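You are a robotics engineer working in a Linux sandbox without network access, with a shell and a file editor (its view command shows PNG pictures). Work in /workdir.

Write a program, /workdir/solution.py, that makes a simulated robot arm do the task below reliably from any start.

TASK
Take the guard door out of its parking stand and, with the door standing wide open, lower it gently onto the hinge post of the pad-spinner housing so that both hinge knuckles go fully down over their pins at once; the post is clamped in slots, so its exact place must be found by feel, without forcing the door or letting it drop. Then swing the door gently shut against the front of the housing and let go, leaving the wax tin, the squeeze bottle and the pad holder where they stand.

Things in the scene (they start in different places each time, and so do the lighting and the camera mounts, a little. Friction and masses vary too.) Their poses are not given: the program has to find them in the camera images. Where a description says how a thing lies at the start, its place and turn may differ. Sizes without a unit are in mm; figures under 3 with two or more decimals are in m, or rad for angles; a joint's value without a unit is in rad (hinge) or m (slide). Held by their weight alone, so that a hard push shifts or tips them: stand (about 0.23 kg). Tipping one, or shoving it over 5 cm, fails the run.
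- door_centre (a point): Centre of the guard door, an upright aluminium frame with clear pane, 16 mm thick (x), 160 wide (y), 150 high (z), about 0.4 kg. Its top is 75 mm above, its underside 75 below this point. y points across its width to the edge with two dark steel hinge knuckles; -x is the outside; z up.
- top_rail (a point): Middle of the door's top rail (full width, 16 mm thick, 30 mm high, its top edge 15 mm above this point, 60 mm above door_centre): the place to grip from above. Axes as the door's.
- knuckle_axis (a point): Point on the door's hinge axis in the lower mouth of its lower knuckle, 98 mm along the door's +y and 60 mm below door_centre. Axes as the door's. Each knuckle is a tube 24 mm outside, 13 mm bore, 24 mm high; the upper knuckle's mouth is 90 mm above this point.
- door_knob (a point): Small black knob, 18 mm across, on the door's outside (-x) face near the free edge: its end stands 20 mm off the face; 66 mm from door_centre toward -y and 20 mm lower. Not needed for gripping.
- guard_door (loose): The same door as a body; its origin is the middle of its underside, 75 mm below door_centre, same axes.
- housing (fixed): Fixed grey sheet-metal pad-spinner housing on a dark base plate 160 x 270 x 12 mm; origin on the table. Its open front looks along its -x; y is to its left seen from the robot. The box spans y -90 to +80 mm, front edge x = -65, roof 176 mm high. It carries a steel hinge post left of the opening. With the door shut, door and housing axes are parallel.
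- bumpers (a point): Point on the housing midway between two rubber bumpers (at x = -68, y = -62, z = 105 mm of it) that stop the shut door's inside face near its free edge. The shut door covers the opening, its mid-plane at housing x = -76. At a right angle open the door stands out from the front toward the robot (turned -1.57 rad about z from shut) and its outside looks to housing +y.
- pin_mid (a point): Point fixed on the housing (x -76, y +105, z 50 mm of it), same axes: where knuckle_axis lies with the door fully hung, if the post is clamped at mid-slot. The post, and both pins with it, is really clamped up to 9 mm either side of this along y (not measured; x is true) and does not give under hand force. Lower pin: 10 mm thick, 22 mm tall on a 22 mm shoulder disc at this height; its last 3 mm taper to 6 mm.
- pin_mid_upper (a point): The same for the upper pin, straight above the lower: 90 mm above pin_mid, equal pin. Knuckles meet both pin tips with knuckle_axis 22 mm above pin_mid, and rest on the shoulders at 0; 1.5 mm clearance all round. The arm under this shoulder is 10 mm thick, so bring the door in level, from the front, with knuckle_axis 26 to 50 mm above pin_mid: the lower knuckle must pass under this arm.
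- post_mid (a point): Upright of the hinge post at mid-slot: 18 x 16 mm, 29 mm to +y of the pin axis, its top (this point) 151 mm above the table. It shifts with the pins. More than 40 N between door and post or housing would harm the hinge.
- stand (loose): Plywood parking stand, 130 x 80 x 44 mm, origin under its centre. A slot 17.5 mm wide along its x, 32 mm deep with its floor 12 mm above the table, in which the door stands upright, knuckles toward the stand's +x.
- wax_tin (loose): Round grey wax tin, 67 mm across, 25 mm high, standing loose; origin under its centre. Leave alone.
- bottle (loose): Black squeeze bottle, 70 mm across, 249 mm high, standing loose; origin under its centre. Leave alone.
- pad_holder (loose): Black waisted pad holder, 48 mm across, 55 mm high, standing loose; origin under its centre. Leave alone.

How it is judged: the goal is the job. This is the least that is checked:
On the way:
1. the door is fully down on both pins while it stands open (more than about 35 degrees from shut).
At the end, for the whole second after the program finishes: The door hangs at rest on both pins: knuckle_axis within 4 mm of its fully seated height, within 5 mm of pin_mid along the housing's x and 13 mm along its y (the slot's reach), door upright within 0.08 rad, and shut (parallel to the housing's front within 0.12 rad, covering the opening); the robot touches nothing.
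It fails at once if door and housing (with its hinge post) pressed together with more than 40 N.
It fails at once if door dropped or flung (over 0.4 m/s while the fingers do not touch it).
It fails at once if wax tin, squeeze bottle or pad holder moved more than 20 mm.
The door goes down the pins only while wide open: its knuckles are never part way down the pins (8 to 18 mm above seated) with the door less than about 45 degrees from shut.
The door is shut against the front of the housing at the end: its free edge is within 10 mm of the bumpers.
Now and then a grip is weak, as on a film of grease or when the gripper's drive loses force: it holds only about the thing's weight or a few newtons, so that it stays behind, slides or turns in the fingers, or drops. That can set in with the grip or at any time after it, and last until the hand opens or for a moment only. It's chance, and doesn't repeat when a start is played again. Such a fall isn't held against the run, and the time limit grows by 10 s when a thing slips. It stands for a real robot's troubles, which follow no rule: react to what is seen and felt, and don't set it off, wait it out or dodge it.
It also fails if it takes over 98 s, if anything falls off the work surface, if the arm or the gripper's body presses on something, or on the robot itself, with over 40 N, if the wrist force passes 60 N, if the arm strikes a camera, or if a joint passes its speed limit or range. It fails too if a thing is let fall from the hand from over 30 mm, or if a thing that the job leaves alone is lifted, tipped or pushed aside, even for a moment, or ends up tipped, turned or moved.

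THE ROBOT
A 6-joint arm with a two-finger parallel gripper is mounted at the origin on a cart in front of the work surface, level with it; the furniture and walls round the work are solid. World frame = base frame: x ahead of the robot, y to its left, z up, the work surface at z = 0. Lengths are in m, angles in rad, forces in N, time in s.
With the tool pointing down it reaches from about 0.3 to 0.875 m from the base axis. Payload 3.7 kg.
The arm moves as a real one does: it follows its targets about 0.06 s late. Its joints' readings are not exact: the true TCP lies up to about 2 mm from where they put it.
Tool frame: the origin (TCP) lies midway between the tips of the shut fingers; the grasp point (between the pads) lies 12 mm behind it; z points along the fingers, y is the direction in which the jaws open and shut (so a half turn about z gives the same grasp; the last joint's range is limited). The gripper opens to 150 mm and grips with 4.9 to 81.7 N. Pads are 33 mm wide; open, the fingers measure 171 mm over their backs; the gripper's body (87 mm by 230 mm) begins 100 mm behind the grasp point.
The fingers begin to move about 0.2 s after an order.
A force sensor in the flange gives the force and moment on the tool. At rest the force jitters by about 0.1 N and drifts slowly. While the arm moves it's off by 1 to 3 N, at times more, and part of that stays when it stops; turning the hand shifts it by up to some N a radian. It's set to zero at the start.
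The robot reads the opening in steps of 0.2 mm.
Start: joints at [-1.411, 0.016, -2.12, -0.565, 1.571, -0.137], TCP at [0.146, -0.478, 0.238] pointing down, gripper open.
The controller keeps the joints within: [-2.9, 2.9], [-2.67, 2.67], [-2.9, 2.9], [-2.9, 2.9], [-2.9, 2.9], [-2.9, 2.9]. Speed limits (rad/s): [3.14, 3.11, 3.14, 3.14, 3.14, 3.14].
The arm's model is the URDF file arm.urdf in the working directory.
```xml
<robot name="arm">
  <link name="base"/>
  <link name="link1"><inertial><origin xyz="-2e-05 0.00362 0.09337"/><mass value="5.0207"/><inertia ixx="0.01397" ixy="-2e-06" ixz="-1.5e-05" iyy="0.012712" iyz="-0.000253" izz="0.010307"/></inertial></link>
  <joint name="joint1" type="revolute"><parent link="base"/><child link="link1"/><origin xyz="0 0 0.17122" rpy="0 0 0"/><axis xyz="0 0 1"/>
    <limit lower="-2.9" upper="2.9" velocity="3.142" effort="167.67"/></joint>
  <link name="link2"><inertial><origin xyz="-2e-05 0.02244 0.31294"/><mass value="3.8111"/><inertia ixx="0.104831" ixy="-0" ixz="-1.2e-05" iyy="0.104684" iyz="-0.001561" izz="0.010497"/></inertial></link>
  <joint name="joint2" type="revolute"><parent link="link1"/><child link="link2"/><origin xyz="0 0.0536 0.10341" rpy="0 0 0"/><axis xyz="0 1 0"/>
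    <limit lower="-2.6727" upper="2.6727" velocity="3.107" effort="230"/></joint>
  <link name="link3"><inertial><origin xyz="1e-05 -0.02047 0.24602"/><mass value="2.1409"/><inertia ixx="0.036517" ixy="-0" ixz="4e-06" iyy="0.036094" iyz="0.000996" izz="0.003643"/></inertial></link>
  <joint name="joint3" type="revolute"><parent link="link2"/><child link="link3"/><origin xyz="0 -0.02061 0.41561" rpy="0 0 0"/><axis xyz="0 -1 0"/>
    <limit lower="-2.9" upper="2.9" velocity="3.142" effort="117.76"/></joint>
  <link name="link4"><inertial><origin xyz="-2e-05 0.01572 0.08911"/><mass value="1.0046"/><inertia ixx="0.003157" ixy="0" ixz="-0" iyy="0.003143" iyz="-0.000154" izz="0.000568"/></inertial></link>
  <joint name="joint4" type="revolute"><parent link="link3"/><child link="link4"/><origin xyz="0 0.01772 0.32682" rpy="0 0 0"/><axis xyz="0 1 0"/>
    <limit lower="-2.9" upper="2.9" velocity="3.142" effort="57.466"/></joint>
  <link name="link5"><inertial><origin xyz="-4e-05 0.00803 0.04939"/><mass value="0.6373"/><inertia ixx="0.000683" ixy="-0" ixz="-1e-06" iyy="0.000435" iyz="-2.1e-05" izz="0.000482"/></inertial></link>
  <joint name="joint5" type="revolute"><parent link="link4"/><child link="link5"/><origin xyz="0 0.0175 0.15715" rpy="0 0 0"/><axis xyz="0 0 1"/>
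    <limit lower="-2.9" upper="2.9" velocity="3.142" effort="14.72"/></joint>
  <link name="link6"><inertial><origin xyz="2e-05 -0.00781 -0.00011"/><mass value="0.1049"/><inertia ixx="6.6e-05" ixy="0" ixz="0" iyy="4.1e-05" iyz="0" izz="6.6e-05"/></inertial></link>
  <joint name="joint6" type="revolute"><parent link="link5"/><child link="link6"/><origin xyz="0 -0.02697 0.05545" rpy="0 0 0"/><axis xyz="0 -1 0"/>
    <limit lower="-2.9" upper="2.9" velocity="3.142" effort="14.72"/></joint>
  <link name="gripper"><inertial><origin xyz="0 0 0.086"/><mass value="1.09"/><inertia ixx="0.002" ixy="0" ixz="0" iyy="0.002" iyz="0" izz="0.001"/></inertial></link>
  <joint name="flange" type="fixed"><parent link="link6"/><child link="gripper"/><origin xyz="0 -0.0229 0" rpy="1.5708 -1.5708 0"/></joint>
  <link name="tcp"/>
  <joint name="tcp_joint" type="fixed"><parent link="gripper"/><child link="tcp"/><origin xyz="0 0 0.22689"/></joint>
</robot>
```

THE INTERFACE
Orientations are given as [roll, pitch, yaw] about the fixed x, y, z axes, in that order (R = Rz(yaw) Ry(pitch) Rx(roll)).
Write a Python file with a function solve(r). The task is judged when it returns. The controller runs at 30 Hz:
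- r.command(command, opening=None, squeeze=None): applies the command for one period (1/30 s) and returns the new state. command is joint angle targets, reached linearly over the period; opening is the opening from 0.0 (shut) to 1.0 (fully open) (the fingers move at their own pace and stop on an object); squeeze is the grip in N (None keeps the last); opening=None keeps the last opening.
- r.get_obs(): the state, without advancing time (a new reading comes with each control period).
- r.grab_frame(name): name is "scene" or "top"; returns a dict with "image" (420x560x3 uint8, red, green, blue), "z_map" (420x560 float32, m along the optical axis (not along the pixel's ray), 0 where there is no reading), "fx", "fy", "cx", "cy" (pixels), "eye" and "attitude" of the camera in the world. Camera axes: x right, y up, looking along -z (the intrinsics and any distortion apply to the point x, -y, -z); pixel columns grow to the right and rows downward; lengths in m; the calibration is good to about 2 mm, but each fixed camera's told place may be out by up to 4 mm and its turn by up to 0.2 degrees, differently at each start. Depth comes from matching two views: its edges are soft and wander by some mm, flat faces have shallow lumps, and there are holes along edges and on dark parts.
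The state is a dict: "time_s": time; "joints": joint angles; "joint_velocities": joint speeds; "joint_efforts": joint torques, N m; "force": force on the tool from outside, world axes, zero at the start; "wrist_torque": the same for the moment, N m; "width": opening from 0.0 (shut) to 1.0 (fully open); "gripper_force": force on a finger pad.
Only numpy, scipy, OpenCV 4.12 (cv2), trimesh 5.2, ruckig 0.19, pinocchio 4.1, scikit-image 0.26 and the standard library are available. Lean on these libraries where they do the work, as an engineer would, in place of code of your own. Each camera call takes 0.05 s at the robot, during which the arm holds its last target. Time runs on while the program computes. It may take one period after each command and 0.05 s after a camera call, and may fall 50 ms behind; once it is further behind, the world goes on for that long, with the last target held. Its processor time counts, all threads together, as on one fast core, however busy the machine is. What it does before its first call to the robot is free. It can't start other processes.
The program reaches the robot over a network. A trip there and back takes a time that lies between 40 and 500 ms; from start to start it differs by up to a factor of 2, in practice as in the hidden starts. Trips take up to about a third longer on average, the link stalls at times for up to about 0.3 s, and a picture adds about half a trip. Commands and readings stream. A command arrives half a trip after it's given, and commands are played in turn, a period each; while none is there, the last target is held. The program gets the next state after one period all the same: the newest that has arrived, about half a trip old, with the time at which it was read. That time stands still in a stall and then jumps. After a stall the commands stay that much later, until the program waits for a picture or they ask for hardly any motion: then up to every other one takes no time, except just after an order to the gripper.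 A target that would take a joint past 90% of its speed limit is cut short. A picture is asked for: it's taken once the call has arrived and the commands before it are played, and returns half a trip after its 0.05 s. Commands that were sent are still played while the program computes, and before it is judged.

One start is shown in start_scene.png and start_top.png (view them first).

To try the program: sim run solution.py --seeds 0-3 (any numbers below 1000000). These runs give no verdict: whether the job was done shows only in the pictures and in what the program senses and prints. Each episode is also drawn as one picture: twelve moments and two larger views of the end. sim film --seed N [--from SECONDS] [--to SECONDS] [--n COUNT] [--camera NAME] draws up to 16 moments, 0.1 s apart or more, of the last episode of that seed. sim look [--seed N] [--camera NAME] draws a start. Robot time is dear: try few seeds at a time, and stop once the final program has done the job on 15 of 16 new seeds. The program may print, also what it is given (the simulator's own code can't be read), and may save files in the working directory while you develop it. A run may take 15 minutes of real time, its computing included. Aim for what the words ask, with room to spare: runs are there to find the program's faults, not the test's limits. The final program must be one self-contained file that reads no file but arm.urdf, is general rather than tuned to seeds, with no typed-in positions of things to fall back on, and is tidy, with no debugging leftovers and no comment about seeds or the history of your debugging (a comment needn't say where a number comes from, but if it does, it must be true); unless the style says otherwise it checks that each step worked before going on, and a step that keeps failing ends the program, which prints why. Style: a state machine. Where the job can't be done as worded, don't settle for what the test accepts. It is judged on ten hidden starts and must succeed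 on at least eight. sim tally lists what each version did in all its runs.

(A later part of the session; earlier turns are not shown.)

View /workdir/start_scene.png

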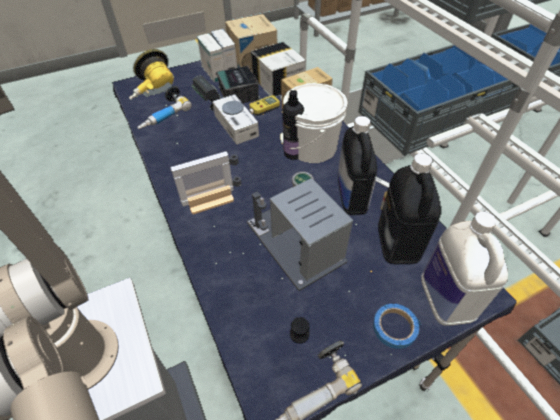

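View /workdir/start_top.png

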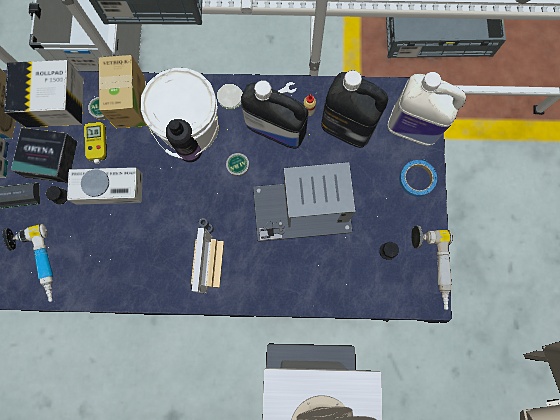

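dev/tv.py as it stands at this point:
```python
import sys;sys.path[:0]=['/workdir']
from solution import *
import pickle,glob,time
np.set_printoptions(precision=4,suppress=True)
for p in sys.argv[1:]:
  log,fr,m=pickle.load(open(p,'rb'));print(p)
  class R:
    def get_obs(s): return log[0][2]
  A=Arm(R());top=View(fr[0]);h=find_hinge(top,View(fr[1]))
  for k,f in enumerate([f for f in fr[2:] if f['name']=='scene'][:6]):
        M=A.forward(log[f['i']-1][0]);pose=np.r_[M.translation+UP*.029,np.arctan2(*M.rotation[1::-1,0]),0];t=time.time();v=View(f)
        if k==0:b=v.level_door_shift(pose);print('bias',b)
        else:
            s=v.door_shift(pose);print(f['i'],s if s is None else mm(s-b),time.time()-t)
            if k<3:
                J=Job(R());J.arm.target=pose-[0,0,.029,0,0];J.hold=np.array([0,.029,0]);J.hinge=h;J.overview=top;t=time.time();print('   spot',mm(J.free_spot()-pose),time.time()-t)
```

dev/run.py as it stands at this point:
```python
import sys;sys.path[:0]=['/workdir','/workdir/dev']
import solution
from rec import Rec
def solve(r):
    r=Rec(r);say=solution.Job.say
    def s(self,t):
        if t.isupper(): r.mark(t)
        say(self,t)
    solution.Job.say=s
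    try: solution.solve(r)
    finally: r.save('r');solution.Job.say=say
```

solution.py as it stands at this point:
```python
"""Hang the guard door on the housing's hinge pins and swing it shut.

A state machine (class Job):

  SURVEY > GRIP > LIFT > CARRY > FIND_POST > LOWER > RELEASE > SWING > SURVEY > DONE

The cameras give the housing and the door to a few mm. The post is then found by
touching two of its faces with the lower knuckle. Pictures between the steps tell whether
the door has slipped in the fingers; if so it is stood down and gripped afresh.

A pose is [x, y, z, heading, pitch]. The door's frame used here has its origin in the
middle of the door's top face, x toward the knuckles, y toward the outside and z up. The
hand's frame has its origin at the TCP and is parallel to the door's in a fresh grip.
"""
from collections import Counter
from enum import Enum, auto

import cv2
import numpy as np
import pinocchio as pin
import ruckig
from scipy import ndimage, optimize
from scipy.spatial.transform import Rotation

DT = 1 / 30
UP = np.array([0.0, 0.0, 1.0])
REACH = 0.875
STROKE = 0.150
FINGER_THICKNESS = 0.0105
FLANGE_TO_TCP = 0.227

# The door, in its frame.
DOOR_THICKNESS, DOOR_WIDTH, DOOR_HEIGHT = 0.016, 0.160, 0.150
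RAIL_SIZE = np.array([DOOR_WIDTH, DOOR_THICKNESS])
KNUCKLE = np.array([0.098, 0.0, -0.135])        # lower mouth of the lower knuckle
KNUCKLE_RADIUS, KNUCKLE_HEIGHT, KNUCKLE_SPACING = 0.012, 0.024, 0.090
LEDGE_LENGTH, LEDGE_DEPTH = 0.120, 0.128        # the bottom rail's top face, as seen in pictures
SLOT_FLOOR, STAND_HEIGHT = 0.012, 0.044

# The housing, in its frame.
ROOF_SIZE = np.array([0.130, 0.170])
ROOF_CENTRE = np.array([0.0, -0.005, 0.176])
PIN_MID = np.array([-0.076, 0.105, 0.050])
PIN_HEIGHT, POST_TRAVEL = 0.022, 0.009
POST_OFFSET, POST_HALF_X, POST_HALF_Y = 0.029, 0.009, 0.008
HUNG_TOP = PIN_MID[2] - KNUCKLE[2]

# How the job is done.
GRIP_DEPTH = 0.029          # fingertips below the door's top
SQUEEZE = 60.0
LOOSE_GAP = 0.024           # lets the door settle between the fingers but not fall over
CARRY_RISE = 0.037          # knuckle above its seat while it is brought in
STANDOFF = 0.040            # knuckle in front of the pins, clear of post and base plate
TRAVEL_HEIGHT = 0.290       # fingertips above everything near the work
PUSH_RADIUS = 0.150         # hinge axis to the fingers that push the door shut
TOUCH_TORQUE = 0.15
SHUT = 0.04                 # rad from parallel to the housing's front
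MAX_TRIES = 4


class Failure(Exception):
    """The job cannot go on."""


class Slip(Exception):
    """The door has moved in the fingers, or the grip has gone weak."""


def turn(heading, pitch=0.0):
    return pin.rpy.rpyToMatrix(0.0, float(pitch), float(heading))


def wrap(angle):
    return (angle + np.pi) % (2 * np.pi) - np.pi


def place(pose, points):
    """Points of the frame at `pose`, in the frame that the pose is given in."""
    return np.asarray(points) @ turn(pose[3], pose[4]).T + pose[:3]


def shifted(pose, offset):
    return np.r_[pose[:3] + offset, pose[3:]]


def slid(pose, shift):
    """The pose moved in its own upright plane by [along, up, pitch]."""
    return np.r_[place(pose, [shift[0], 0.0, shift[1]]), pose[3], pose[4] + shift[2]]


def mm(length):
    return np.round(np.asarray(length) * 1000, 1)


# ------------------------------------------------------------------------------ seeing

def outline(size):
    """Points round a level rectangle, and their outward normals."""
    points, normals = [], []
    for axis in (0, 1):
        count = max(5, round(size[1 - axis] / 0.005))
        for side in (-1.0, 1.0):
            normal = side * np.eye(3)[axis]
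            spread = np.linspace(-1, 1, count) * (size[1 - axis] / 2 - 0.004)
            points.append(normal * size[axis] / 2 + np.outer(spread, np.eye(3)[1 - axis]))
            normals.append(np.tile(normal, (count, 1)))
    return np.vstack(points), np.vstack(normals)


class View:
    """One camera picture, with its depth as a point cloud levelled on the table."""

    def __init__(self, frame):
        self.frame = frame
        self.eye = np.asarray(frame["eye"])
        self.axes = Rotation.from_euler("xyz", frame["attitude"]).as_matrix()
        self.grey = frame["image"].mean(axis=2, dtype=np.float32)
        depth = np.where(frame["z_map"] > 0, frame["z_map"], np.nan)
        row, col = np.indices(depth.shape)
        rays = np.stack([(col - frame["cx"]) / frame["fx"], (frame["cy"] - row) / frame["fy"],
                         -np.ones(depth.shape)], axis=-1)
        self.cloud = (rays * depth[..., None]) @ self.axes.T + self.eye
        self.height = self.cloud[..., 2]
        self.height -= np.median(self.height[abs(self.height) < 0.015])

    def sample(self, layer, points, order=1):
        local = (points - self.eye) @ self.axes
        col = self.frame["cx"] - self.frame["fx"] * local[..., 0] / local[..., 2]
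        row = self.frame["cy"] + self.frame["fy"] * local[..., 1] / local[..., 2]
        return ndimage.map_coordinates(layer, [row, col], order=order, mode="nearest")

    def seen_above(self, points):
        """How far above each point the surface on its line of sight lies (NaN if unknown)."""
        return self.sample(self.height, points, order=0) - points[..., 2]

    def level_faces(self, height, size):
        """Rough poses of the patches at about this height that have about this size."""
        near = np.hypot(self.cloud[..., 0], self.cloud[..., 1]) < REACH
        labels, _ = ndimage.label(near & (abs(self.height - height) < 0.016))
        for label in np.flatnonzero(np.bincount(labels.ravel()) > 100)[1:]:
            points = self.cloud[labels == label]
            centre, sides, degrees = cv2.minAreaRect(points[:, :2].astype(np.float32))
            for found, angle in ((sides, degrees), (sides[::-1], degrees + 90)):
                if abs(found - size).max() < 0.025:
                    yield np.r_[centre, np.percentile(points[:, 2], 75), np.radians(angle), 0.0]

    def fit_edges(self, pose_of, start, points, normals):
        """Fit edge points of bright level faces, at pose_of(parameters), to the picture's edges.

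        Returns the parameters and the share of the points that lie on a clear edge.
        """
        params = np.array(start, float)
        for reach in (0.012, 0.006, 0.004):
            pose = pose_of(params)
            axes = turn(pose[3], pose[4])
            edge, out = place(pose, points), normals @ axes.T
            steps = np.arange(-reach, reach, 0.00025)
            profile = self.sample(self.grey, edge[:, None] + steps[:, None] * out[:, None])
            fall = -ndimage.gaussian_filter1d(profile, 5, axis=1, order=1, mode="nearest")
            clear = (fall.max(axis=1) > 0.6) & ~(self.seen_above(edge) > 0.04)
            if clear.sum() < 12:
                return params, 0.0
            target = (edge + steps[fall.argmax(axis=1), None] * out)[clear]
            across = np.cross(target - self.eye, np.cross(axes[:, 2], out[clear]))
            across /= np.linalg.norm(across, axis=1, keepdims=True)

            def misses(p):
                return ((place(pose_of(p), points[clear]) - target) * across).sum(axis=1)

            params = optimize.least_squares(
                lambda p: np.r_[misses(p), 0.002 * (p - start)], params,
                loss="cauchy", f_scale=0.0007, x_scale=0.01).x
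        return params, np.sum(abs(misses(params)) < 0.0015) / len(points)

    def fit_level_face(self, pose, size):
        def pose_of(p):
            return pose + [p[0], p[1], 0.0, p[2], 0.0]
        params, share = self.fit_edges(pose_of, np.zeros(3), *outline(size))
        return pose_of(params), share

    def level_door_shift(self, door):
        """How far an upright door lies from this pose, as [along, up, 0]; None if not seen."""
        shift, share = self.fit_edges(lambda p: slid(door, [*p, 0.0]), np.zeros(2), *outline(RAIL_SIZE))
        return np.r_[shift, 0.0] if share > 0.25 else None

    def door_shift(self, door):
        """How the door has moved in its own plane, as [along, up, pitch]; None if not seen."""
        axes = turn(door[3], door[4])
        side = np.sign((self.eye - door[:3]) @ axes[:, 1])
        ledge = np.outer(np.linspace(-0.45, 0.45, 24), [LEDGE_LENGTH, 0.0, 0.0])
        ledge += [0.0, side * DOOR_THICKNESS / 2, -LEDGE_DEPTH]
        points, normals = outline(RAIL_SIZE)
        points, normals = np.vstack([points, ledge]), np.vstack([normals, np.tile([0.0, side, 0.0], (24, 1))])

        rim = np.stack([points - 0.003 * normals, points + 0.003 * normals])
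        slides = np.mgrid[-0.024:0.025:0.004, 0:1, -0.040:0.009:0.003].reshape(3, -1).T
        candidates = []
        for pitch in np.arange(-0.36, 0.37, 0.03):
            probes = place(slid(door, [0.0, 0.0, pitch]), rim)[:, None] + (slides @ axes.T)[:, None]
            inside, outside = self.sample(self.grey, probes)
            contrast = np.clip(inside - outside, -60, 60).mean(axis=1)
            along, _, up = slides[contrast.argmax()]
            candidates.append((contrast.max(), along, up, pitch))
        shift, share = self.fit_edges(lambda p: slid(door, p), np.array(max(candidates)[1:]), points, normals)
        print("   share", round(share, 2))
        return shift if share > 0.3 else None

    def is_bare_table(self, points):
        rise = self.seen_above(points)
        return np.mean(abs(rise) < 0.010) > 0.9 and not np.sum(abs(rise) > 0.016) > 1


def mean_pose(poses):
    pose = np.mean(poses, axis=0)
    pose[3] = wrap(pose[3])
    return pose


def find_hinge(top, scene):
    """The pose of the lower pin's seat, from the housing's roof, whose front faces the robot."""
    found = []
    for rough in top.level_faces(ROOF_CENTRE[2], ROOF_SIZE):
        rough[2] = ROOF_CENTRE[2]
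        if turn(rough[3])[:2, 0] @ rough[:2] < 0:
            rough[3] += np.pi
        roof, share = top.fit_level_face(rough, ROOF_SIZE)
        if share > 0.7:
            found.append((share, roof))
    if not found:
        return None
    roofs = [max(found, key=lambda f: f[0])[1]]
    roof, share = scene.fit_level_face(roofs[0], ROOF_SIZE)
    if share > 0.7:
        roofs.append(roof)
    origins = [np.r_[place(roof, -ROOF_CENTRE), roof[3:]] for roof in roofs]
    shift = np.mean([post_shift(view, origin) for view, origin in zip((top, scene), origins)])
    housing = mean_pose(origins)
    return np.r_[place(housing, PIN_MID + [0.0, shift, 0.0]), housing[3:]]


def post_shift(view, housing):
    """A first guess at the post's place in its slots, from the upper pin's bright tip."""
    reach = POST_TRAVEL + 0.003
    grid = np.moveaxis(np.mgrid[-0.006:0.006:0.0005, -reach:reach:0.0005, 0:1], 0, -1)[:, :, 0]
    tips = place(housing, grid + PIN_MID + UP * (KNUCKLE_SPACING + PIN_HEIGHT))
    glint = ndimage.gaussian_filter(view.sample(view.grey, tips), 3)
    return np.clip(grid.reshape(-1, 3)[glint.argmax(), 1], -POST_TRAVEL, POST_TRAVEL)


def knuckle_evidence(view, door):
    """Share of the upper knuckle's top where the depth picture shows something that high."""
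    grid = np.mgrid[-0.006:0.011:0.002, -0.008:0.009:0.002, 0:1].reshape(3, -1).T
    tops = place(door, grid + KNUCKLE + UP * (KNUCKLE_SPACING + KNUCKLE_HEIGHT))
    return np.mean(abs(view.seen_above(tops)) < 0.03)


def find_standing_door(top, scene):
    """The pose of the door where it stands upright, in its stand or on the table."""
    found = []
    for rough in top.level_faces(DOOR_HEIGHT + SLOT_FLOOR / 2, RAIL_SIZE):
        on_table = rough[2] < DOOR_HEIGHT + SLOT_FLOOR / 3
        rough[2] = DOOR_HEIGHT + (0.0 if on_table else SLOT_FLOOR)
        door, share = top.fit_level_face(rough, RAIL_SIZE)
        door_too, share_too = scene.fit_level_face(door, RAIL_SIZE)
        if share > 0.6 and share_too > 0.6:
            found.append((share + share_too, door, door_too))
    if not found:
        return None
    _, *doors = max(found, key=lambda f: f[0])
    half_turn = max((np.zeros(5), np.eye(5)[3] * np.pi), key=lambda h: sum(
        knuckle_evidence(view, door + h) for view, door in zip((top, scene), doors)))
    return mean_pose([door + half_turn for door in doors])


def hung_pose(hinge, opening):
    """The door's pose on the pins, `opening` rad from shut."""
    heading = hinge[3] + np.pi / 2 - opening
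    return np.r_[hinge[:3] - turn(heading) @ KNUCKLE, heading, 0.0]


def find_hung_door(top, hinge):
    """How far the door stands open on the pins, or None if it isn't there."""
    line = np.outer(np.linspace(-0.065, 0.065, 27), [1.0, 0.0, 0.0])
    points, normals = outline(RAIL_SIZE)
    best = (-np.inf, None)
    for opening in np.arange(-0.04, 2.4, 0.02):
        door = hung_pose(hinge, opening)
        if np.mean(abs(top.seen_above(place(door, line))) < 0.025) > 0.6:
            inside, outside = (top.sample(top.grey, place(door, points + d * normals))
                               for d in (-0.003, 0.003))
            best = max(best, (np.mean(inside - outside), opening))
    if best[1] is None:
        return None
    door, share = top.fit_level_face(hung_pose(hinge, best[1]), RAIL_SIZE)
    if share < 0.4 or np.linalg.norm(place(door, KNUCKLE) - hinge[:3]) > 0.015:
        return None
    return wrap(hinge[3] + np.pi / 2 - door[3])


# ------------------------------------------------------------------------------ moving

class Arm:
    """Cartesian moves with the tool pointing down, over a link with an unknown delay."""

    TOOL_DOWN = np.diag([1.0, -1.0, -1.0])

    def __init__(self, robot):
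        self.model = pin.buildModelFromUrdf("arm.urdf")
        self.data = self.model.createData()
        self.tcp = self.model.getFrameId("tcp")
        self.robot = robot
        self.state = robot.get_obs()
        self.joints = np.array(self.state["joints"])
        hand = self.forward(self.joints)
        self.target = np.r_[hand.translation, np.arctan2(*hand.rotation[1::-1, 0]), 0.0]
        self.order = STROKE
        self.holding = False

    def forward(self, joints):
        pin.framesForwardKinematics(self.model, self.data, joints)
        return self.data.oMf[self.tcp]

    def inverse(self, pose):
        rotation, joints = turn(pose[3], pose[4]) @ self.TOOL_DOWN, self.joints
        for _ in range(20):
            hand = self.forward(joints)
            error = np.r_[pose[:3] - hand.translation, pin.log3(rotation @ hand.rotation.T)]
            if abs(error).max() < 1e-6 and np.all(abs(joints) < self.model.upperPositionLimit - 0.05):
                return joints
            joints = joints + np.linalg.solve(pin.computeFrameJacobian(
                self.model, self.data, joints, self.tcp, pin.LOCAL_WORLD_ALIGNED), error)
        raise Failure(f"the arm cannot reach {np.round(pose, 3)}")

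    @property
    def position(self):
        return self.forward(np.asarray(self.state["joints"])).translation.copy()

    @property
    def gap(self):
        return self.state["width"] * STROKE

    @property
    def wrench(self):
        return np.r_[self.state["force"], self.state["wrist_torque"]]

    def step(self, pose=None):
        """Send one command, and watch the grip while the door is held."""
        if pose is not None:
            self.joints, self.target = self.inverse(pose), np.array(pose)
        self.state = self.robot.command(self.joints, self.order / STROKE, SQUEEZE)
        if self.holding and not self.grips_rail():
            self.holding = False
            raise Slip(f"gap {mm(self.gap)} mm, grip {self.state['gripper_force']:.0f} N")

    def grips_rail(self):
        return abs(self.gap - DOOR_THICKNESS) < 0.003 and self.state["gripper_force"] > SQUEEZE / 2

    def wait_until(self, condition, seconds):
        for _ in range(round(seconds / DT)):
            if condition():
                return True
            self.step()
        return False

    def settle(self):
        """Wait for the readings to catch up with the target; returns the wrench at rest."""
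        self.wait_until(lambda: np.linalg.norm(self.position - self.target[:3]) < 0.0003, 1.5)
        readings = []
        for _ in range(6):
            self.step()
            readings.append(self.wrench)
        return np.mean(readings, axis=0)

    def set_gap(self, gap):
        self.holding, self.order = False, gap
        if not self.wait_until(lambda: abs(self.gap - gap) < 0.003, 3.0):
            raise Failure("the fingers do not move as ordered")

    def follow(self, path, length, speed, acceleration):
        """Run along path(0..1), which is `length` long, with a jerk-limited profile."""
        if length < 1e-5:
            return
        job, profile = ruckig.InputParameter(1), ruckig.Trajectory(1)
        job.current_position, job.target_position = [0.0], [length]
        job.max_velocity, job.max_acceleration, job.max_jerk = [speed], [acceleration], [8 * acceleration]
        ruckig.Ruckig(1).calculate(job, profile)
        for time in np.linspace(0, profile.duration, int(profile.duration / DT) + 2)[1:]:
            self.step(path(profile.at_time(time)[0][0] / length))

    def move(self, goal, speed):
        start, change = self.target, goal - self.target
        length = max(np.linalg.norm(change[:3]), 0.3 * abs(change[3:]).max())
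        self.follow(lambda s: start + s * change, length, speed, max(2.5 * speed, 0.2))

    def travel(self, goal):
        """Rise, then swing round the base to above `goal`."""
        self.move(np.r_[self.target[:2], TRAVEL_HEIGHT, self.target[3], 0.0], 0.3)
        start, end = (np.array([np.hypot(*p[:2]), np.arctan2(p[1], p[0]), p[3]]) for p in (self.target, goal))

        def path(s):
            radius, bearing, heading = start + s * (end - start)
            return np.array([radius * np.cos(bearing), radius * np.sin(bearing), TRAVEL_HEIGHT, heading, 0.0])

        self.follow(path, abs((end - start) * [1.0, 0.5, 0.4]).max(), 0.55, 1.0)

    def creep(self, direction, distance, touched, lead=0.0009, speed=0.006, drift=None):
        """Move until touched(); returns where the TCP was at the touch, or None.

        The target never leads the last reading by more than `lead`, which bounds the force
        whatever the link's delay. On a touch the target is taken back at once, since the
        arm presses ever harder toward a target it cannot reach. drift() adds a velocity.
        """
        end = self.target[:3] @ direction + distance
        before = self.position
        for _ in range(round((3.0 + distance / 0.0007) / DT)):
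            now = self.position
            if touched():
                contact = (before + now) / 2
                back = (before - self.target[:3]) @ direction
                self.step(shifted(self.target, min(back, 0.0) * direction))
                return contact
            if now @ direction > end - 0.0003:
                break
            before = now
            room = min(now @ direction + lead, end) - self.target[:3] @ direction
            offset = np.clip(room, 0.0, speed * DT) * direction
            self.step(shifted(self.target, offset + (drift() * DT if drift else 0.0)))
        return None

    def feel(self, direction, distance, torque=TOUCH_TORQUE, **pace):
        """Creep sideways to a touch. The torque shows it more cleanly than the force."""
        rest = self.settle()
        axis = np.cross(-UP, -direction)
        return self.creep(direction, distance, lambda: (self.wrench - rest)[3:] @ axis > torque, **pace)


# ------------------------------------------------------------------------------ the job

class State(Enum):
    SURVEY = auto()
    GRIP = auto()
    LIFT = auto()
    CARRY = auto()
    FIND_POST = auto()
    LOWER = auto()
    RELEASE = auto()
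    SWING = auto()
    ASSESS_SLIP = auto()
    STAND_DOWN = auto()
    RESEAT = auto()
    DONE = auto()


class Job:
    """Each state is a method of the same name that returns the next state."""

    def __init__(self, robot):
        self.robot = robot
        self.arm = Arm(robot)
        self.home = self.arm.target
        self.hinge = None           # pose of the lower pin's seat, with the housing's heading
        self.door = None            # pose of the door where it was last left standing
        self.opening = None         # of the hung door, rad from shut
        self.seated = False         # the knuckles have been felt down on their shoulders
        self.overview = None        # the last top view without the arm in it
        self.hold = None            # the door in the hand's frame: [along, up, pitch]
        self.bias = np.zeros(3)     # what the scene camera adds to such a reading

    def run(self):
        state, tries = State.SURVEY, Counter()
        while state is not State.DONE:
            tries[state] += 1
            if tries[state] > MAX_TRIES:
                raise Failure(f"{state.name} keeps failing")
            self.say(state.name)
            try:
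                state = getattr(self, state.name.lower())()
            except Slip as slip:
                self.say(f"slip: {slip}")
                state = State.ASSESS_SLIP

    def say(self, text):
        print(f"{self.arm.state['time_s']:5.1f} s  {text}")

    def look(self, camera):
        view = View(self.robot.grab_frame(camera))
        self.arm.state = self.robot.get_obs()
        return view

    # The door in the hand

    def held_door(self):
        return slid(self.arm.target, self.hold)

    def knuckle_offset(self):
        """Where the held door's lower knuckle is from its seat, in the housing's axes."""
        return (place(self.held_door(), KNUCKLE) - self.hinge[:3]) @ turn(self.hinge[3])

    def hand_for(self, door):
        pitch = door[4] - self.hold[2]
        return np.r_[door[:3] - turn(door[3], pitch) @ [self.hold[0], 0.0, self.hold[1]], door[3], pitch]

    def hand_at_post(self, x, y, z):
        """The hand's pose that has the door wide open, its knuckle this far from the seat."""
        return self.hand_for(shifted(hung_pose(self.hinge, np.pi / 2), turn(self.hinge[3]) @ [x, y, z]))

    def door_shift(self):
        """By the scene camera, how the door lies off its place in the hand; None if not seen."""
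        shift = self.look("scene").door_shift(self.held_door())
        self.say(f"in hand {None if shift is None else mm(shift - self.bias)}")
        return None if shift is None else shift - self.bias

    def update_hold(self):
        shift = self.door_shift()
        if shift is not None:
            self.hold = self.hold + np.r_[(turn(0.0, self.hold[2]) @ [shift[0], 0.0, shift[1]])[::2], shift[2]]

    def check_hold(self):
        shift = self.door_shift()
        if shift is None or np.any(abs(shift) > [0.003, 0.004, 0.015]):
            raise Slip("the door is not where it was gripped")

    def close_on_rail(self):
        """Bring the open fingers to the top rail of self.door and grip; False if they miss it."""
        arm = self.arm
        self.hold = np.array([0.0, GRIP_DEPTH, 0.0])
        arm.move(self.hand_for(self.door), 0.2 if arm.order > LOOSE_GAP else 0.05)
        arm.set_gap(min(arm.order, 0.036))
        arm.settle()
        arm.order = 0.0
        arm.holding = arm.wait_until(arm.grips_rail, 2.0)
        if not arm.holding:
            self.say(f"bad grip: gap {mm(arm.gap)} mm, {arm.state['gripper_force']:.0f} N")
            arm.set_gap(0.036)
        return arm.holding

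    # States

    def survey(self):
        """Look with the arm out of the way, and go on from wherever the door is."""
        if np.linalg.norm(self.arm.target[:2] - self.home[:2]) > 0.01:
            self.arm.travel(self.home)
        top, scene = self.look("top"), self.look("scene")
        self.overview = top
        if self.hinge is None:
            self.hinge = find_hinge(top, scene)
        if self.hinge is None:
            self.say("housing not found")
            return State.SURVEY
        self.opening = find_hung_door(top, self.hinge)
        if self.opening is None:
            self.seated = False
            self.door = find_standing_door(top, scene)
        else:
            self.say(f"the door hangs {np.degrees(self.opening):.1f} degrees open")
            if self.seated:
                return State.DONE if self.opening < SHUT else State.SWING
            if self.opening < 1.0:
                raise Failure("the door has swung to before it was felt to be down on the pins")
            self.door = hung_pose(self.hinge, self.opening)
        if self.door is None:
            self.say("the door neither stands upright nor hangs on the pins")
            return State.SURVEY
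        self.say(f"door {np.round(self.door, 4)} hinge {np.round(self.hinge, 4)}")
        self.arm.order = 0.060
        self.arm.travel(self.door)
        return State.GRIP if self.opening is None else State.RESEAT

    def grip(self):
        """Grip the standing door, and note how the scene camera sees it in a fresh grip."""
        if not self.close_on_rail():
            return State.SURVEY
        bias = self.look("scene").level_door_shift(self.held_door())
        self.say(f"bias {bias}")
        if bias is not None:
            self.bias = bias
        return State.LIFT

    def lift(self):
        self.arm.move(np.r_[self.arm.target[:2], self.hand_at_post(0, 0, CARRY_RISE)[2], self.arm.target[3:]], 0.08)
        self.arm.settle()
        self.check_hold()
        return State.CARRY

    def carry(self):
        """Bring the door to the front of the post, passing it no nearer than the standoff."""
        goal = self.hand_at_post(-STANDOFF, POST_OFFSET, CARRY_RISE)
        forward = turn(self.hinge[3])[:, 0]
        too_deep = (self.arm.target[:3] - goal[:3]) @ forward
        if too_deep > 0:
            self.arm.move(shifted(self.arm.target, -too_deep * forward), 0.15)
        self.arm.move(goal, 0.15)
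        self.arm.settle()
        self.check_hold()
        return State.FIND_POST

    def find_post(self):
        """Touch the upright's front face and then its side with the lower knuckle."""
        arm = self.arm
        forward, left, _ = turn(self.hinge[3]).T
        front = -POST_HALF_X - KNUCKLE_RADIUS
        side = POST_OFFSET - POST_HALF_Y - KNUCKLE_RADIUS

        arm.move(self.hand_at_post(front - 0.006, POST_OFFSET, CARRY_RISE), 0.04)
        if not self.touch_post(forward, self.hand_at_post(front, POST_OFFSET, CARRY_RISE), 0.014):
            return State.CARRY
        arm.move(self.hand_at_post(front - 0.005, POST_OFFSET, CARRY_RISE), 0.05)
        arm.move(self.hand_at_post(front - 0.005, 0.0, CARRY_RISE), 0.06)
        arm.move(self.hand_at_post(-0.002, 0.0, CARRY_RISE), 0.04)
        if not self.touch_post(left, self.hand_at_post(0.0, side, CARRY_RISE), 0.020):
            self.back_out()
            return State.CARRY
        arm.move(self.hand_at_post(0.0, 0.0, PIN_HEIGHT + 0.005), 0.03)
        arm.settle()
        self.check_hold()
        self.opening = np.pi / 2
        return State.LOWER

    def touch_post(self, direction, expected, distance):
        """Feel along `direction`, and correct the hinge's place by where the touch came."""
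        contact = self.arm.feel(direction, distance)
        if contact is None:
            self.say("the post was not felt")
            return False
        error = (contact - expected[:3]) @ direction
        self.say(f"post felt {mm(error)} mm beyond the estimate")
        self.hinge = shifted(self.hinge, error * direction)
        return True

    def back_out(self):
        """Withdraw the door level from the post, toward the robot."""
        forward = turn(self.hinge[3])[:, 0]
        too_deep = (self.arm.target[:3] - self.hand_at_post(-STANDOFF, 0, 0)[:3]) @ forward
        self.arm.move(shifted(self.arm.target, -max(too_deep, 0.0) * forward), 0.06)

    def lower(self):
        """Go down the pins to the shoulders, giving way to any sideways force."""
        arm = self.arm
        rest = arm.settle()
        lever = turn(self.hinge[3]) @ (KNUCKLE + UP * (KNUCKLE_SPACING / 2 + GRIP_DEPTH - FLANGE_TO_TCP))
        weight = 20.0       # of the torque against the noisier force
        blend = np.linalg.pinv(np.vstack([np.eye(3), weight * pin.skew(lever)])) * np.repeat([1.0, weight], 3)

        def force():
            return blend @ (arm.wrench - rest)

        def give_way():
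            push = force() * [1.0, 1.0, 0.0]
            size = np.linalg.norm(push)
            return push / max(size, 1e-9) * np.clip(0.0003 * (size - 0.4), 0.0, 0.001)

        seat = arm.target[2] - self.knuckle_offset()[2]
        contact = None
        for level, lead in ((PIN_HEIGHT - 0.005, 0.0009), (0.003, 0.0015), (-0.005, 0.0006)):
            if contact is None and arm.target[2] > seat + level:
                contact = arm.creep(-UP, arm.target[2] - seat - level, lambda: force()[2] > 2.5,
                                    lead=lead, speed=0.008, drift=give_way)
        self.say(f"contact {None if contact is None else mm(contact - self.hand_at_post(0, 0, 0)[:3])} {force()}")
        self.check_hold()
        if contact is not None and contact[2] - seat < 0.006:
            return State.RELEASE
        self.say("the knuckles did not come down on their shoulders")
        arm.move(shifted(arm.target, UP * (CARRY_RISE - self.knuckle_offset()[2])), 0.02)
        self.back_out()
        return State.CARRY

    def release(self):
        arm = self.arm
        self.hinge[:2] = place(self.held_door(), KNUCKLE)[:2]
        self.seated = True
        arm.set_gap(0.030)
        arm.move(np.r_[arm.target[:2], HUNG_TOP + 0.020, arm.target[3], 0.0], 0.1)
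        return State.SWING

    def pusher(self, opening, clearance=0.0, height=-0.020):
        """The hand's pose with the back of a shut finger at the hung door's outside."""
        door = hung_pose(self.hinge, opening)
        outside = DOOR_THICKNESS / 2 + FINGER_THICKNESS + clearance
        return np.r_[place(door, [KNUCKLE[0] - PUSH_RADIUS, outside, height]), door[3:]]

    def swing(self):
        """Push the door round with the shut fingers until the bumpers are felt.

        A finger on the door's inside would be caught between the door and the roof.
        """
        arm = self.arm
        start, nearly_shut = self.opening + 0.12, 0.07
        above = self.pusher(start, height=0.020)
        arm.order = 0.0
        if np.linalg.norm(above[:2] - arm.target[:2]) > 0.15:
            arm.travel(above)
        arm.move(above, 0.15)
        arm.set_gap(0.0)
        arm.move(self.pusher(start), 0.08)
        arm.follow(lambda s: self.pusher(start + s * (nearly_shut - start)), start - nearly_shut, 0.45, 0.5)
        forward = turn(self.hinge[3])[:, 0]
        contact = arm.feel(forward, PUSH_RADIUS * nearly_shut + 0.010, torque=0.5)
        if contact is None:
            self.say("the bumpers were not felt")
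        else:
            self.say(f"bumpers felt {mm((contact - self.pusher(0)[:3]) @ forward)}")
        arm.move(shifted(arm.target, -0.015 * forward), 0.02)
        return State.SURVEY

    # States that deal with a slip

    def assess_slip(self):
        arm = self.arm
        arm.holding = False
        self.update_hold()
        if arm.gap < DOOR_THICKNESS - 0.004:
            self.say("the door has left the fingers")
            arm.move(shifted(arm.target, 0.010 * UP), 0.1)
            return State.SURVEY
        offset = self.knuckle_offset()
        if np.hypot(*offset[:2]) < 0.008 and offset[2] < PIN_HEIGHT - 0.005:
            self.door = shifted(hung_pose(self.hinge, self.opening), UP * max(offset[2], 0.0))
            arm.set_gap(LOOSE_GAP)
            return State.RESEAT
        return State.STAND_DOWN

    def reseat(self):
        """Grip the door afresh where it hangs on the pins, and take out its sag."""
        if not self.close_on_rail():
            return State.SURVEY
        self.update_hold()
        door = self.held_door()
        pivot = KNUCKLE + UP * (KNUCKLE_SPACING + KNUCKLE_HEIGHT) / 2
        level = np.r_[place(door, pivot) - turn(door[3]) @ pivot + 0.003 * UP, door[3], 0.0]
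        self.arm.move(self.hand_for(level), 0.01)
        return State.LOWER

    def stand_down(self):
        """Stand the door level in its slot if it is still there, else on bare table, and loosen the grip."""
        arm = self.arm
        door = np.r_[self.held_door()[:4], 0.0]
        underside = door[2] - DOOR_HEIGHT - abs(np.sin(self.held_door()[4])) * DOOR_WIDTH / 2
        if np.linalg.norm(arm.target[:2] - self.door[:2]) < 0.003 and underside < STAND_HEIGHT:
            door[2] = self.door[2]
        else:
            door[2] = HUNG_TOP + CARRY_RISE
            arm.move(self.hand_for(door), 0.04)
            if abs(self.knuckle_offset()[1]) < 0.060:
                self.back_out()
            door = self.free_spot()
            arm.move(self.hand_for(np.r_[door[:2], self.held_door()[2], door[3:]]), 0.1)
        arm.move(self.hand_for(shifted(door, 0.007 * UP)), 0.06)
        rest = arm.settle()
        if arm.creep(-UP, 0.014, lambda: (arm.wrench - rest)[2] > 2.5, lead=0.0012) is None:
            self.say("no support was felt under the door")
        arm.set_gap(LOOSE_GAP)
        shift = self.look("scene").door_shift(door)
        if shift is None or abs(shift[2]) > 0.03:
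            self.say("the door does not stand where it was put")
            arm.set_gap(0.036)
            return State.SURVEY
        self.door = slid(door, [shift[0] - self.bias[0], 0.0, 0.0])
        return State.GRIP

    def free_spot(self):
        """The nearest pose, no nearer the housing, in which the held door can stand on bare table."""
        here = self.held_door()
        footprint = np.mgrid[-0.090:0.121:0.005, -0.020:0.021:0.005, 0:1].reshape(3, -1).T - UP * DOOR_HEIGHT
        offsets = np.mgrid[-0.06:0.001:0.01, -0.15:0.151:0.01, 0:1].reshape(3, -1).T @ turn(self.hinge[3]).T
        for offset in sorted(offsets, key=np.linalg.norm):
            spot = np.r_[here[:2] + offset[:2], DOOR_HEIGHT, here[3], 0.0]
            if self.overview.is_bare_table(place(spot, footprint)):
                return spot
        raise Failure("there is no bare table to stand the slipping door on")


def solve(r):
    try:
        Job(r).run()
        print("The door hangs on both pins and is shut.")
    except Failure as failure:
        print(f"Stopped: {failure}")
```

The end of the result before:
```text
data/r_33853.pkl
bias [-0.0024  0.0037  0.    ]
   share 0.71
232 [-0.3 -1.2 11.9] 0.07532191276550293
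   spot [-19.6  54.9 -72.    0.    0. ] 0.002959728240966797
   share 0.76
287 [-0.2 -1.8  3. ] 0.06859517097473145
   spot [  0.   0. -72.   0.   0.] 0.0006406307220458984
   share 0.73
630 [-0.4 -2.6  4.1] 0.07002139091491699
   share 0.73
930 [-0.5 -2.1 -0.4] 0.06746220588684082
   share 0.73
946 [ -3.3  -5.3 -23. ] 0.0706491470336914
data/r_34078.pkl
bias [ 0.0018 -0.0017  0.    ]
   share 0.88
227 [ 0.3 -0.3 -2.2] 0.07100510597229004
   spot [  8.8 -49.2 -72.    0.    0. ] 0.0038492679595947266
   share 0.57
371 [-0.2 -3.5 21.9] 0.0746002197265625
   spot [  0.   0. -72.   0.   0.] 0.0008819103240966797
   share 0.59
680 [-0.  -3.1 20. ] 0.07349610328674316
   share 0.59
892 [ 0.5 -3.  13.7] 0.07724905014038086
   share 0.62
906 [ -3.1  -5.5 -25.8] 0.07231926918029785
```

```bash
cd /workdir; cat > dev/ed.py <<'E'
s=open('solution.py').read()
def rep(a,b):
    global s
    assert s.count(a)==1,(s.count(a),a);s=s.replace(a,b)
def between(a,b,new):
    global s
    i=s.index(a);j=s.index(b,i);s=s[:i]+new+s[j:]
def save(): open('solution.py','w').write(s)
E
python - <<'E'
exec(open('dev/ed.py').read())
rep('''    def fit_edges(self, pose_of, start, points, normals):
        """Fit edge points of bright level faces, at pose_of(parameters), to the picture's edges.

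''','''    def fit_edges(self, pose_of, start, points, normals, slack=0.0):
        """Fit edge points of bright level faces, at pose_of(parameters), to the picture's edges.

        The last parameter also moves the points by `slack`, where that is given.
''')
rep('''        params = np.array(start, float)
        for reach''','''        def edges(p):
            return place(pose_of(p), points + p[-1] * slack)

        params = np.array(start, float)
        for reach''')
rep('edge, out = place(pose, points), normals @ axes.T','edge, out = edges(params), normals @ axes.T')
rep('((place(pose_of(p), points[clear]) - target)','((edges(p)[clear] - target)')
rep('''        shift, share = self.fit_edges(lambda p: slid(door, p), np.array(max(candidates)[1:]), points, normals)
        print("   share", round(share, 2))
        return shift if''','''        on_ledge = np.outer(points[:, 2] < 0, UP)       # blur makes the ledge's height unsure
        shift, share = self.fit_edges(lambda p: slid(door, p), np.r_[max(candidates)[1:], 0.0],
                                      points, normals, on_ledge)
        print("   share", round(share, 2), mm(shift[3]))
        return shift[:3] if''')
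save()
E
OMP_NUM_THREADS=1 python dev/tv.py data/r_*.pkl
```

```text
data/r_33853.pkl
bias [-0.0024  0.0037  0.    ]
   share 0.71 -1.0
232 [-0.3 -0.7  6.9] 0.07833576202392578
   spot [-19.6  54.9 -72.    0.    0. ] 0.0035462379455566406
   share 0.76 -1.3
287 [-0.2 -1.5  2.4] 0.07069563865661621
   spot [  0.   0. -72.   0.   0.] 0.0006775856018066406
   share 0.72 -1.3
630 [-0.5 -2.1  3.1] 0.07225227355957031
   share 0.73 -1.0
930 [-0.5 -1.8 -0.8] 0.06756281852722168
   share 0.73 0.1
946 [ -3.3  -5.3 -23. ] 0.06968998908996582
data/r_34078.pkl
bias [ 0.0018 -0.0017  0.    ]
   share 0.88 -1.5
227 [ 0.1  0.3 -2.6] 0.07303571701049805
   spot [  8.8 -49.2 -72.    0.    0. ] 0.002323627471923828
   share 0.58 -2.0
371 [-0.1 -1.7 -3.8] 0.06995701789855957
   spot [  0.   0. -72.   0.   0.] 0.0006477832794189453
   share 0.59 -2.4
680 [-0.  -1.3 -5.3] 0.07556676864624023
   share 0.59 -3.1
892 [ 0.6 -1.5 -9.4] 0.07012772560119629
   share 0.63 -0.4
906 [ -3.   -5.2 -29.7] 0.07174372673034668
```

```bash
cd /workdir; python - <<'E'
exec(open('dev/ed.py').read())
rep('0.120, 0.128','0.120, 0.130');rep('[0.003, 0.004, 0.015]','[0.003, 0.0045, 0.02]')
rep('        print("   share", round(share, 2), mm(shift[3]))\n','')
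save()
E
sim run dev/run.py --seeds 2-9
```

```text
seed 2: ran (49.16 s, 0.27 s of it while the program computed)
  peaks (forces smoothed over 0.04 s; joint_speed as a share of its limit): {'wrist_N': 10.32, 'joint_speed': 0.35}
  printed:
      0.0 s  SURVEY
      0.5 s  door [0.4157 0.381  0.162  0.2112 0.    ] hinge [ 0.6003  0.0919  0.05   -0.1654  0.    ]
      3.8 s  GRIP
      6.9 s  bias [-0.00369662  0.00275605  0.        ]
      6.9 s  LIFT
      8.8 s  in hand [-0.2 -0.3 -2.1]
      8.8 s  CARRY
     11.7 s  in hand [ 0.3 -1.2 -1.1]
     11.7 s  FIND_POST
     14.9 s  post felt 1.4 mm beyond the estimate
     20.6 s  post felt -0.4 mm beyond the estimate
     23.3 s  in hand [-0.8 -0.8 -2.1]
     23.3 s  LOWER
     31.2 s  contact [0.2 0.  0. ] [-1.72452117 -0.29778806  3.14105418]
     31.5 s  in hand [-0.3 -0.6 -3.1]
     31.5 s  RELEASE
     33.0 s  SWING
     42.6 s  bumpers felt -2.4
     43.6 s  SURVEY
     47.8 s  the door hangs 1.4 degrees open
    The door hangs on both pins and is shut.
    saved /workdir/data/r_32530.pkl
seed 3: ran (65.73 s, 0.46 s of it while the program computed)
  peaks (forces smoothed over 0.04 s; joint_speed as a share of its limit): {'wrist_N': 9.15, 'joint_speed': 0.36}
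  printed:
      0.0 s  SURVEY
      0.6 s  door [ 0.5119  0.2807  0.162  -0.273   0.    ] hinge [0.6028 0.0803 0.05   0.0347 0.    ]
      3.7 s  GRIP
      7.2 s  bias [-0.00048729 -0.00331504  0.        ]
      7.2 s  LIFT
      7.2 s  slip: gap 16.0 mm, grip 17 N
      7.2 s  ASSESS_SLIP
      7.5 s  in hand [-0.1 -0.  -3.6]
      7.5 s  STAND_DOWN
     13.8 s  no support was felt under the door
     14.7 s  GRIP
     17.9 s  bias [-0.00046572 -0.00344639  0.        ]
     17.9 s  LIFT
     19.9 s  in hand [-0.   0.  -4.9]
     19.9 s  CARRY
     23.4 s  in hand [-0.1 -0.1 -9.8]
     23.4 s  FIND_POST
     27.9 s  post felt 1.8 mm beyond the estimate
     35.2 s  post felt 3.3 mm beyond the estimate
     36.8 s  in hand [-0.4  0.3 -9.7]
     36.8 s  LOWER
     46.3 s  contact [0.3 0.  0.1] [-0.64472984 -0.01894716  3.19096457]
     46.7 s  in hand [ -0.1   0.1 -10.1]
     46.7 s  RELEASE
     48.4 s  SWING
     58.8 s  bumpers felt -2.6
     59.7 s  SURVEY
     64.3 s  the door hangs 1.3 degrees open
    The door hangs on both pins and is shut.
    saved /workdir/data/r_34078.pkl
seed 4: ran (50.98 s, 0.34 s of it while the program computed)
  peaks (forces smoothed over 0.04 s; joint_speed as a share of its limit): {'wrist_N': 11.09, 'joint_speed': 0.35}
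  printed:
      0.0 s  SURVEY
      0.5 s  door [0.394  0.3313 0.162  0.4131 0.    ] hinge [ 0.6258  0.0896  0.05   -0.1687  0.    ]
      3.8 s  GRIP
      7.1 s  bias [-0.00208179 -0.00042818  0.        ]
      7.1 s  LIFT
      8.9 s  in hand [-0.5  0.   3.7]
      8.9 s  CARRY
     11.6 s  in hand [ 1.8 -2.1 -2.1]
     11.6 s  FIND_POST
     15.2 s  post felt 2.3 mm beyond the estimate
     21.2 s  post felt 1.5 mm beyond the estimate
     23.9 s  in hand [ 1.4 -1.7 -1.4]
     23.9 s  LOWER
     31.7 s  contact [ 0.3  0.1 -0.2] [-1.04453122 -0.13002833  2.62336727]
     32.0 s  in hand [ 1.4 -1.7 -6. ]
     32.0 s  RELEASE
     33.6 s  SWING
     44.3 s  bumpers felt 1.4
     45.3 s  SURVEY
     49.6 s  the door hangs 1.5 degrees open
    The door hangs on both pins and is shut.
    saved /workdir/data/r_34225.pkl
seed 5: ran (56.2 s, 0.33 s of it while the program computed)
  peaks (forces smoothed over 0.04 s; joint_speed as a share of its limit): {'wrist_N': 9.46, 'joint_speed': 0.37}
  printed:
      0.0 s  SURVEY
      0.8 s  door [ 0.5176  0.1857  0.162  -0.4962  0.    ] hinge [ 0.5965  0.0324  0.05   -0.0864  0.    ]
      3.8 s  GRIP
      7.2 s  bias [-0.000638   -0.00136966  0.        ]
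      7.2 s  LIFT
      9.3 s  in hand [-0.7 -0.2 -4.9]
      9.3 s  CARRY
     12.4 s  in hand [-0.5 -0.2 -0.1]
     12.4 s  FIND_POST
     16.6 s  post felt 1.6 mm beyond the estimate
     23.4 s  post felt 0.9 mm beyond the estimate
     26.0 s  in hand [-0.4 -0.1 -4.6]
     26.0 s  LOWER
     35.8 s  contact [ 0.2 -0.   0.2] [-0.67521596  0.05015191  3.01860201]
     36.2 s  in hand [ 0.5 -0.4 -4.2]
     36.2 s  RELEASE
     37.9 s  SWING
     49.3 s  bumpers felt -1.0
     50.2 s  SURVEY
     54.7 s  the door hangs 1.5 degrees open
    The door hangs on both pins and is shut.
    saved /workdir/data/r_31501.pkl
seed 6: ran (55.17 s, 0.31 s of it while the program computed)
  peaks (forces smoothed over 0.04 s; joint_speed as a share of its limit): {'wrist_N': 9.4, 'joint_speed': 0.35}
  printed:
      0.0 s  SURVEY
      0.7 s  door [0.4308 0.298  0.162  0.4359 0.    ] hinge [ 0.5869  0.0835  0.05   -0.049   0.    ]
      3.8 s  GRIP
      7.6 s  bias [-0.00089063  0.00475995  0.        ]
      7.6 s  LIFT
      9.7 s  in hand [-0.2  0.  -6.5]
      9.7 s  CARRY
     12.5 s  in hand [ 0.6 -0.2 -6.2]
     12.5 s  FIND_POST
     16.8 s  post felt 0.4 mm beyond the estimate
     23.1 s  post felt -0.8 mm beyond the estimate
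     25.8 s  in hand [ 0.7  0.3 -5.1]
     25.8 s  LOWER
     35.5 s  contact [ 0.3  0.  -0.1] [-1.78343632 -0.52461185  3.47261392]
     36.0 s  in hand [ 0.6  0.7 -4.2]
     36.0 s  RELEASE
     37.6 s  SWING
     48.2 s  bumpers felt -2.3
     49.2 s  SURVEY
     53.8 s  the door hangs 1.1 degrees open
    The door hangs on both pins and is shut.
    saved /workdir/data/r_32379.pkl
seed 7: ran (52.12 s, 0.21 s of it while the program computed)
  peaks (forces smoothed over 0.04 s; joint_speed as a share of its limit): {'wrist_N': 11.5, 'joint_speed': 0.35}
  printed:
      0.0 s  SURVEY
      0.5 s  door [ 0.4948  0.2817  0.162  -0.03    0.    ] hinge [ 0.4887  0.0443  0.05   -0.1098  0.    ]
      3.6 s  GRIP
      6.9 s  bias [ 0.00120816 -0.0011815   0.        ]
      6.9 s  LIFT
      8.9 s  in hand [-0.1  0.2  1.8]
      8.9 s  CARRY
     13.1 s  in hand [-0.2 -0.2  2.9]
     13.1 s  FIND_POST
     16.6 s  post felt 0.8 mm beyond the estimate
     23.2 s  post felt 1.6 mm beyond the estimate
     24.6 s  in hand [-0.4 -0.6  2.5]
     24.6 s  LOWER
     32.8 s  contact [0.3 0.  0.4] [-0.67745641 -0.0203775   3.25072003]
     33.0 s  in hand [-0.3 -0.2 -1.3]
     33.0 s  RELEASE
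     34.6 s  SWING
     45.5 s  bumpers felt -0.5
     46.5 s  SURVEY
     50.7 s  the door hangs 1.0 degrees open
    The door hangs on both pins and is shut.
    saved /workdir/data/r_34200.pkl
seed 8: ran (55.78 s, 0.35 s of it while the program computed)
  peaks (forces smoothed over 0.04 s; joint_speed as a share of its limit): {'wrist_N': 7.84, 'joint_speed': 0.37}
  printed:
      0.0 s  SURVEY
      0.7 s  door [ 0.3979  0.2185  0.162  -0.457   0.    ] hinge [0.5842 0.1666 0.05   0.1161 0.    ]
      3.8 s  GRIP
      7.3 s  bias [ 0.0011103  -0.00253799  0.        ]
      7.3 s  LIFT
      9.4 s  in hand [ 0.2 -0.4 -5.8]
      9.4 s  CARRY
     12.0 s  in hand [-1.1 -2.2  0.7]
     12.0 s  FIND_POST
     16.8 s  post felt 2.9 mm beyond the estimate
     24.6 s  post felt 3.3 mm beyond the estimate
     27.2 s  in hand [-0.8 -2.3  0.3]
     27.2 s  LOWER
     36.7 s  contact [ 0.3  0.  -0.2] [-0.516195   -0.17305882  2.80242084]
     37.1 s  in hand [-0.3 -2.4 -6.1]
     37.1 s  RELEASE
     38.7 s  SWING
     48.6 s  bumpers felt -4.0
     49.7 s  SURVEY
     54.3 s  the door hangs 1.4 degrees open
    The door hangs on both pins and is shut.
    saved /workdir/data/r_31530.pkl
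seed 9: ran (46.4 s, 0.84 s of it while the program computed)
  peaks (forces smoothed over 0.04 s; joint_speed as a share of its limit): {'wrist_N': 5.76, 'joint_speed': 0.35}
  printed:
      0.0 s  SURVEY
      0.5 s  door [ 0.3969  0.301   0.162  -0.1441  0.    ] hinge [0.5915 0.1206 0.05   0.1107 0.    ]
      3.7 s  GRIP
      6.8 s  bias [-0.00349213  0.00242581  0.        ]
      6.8 s  LIFT
      8.7 s  in hand [-0.  -0.2 -0.6]
      8.7 s  CARRY
     11.2 s  in hand [-15.1  -0.1  -1.2]
     11.2 s  slip: the door is not where it was gripped
     11.2 s  ASSESS_SLIP
     11.5 s  in hand [-24.6   0.2   1.6]
     11.5 s  STAND_DOWN
     16.5 s  GRIP
     18.4 s  bias [-0.00436866  0.00243611  0.        ]
     18.4 s  LIFT
     20.6 s  in hand [-14.7  -0.3  -3.6]
     20.6 s  slip: the door is not where it was gripped
     20.6 s  ASSESS_SLIP
     21.1 s  in hand [-14.6  -0.1  -5.1]
     21.1 s  STAND_DOWN
     26.2 s  GRIP
     28.1 s  bias [-0.00465925  0.00225126  0.        ]
     28.1 s  LIFT
     30.1 s  in hand [-14.6   0.1  -1.8]
     30.1 s  slip: the door is not where it was gripped
     30.1 s  ASSESS_SLIP
     30.4 s  in hand [-14.7   0.3  -8.6]
     30.4 s  STAND_DOWN
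     35.5 s  GRIP
     37.4 s  bias [-0.00483586  0.00233083  0.        ]
     37.4 s  LIFT
     39.5 s  in hand [-14.3   0.2  -6.4]
     39.5 s  slip: the door is not where it was gripped
     39.5 s  ASSESS_SLIP
     39.8 s  in hand [-14.1   0.2  -5.5]
     39.8 s  STAND_DOWN
    Stopped: GRIP keeps failing
    saved /workdir/data/r_31057.pkl
seed 2 drawn, picture: /workdir/pics/film_15_2.png
seed 3 drawn, picture: /workdir/pics/film_15_3.png
seed 4 drawn, picture: /workdir/pics/film_15_4.png
seed 5 drawn, picture: /workdir/pics/film_15_5.png
seed 6 drawn, picture: /workdir/pics/film_15_6.png
seed 7 drawn, picture: /workdir/pics/film_15_7.png
seed 8 drawn, picture: /workdir/pics/film_15_8.png
seed 9 drawn, picture: /workdir/pics/film_15_9.png
8 run
```

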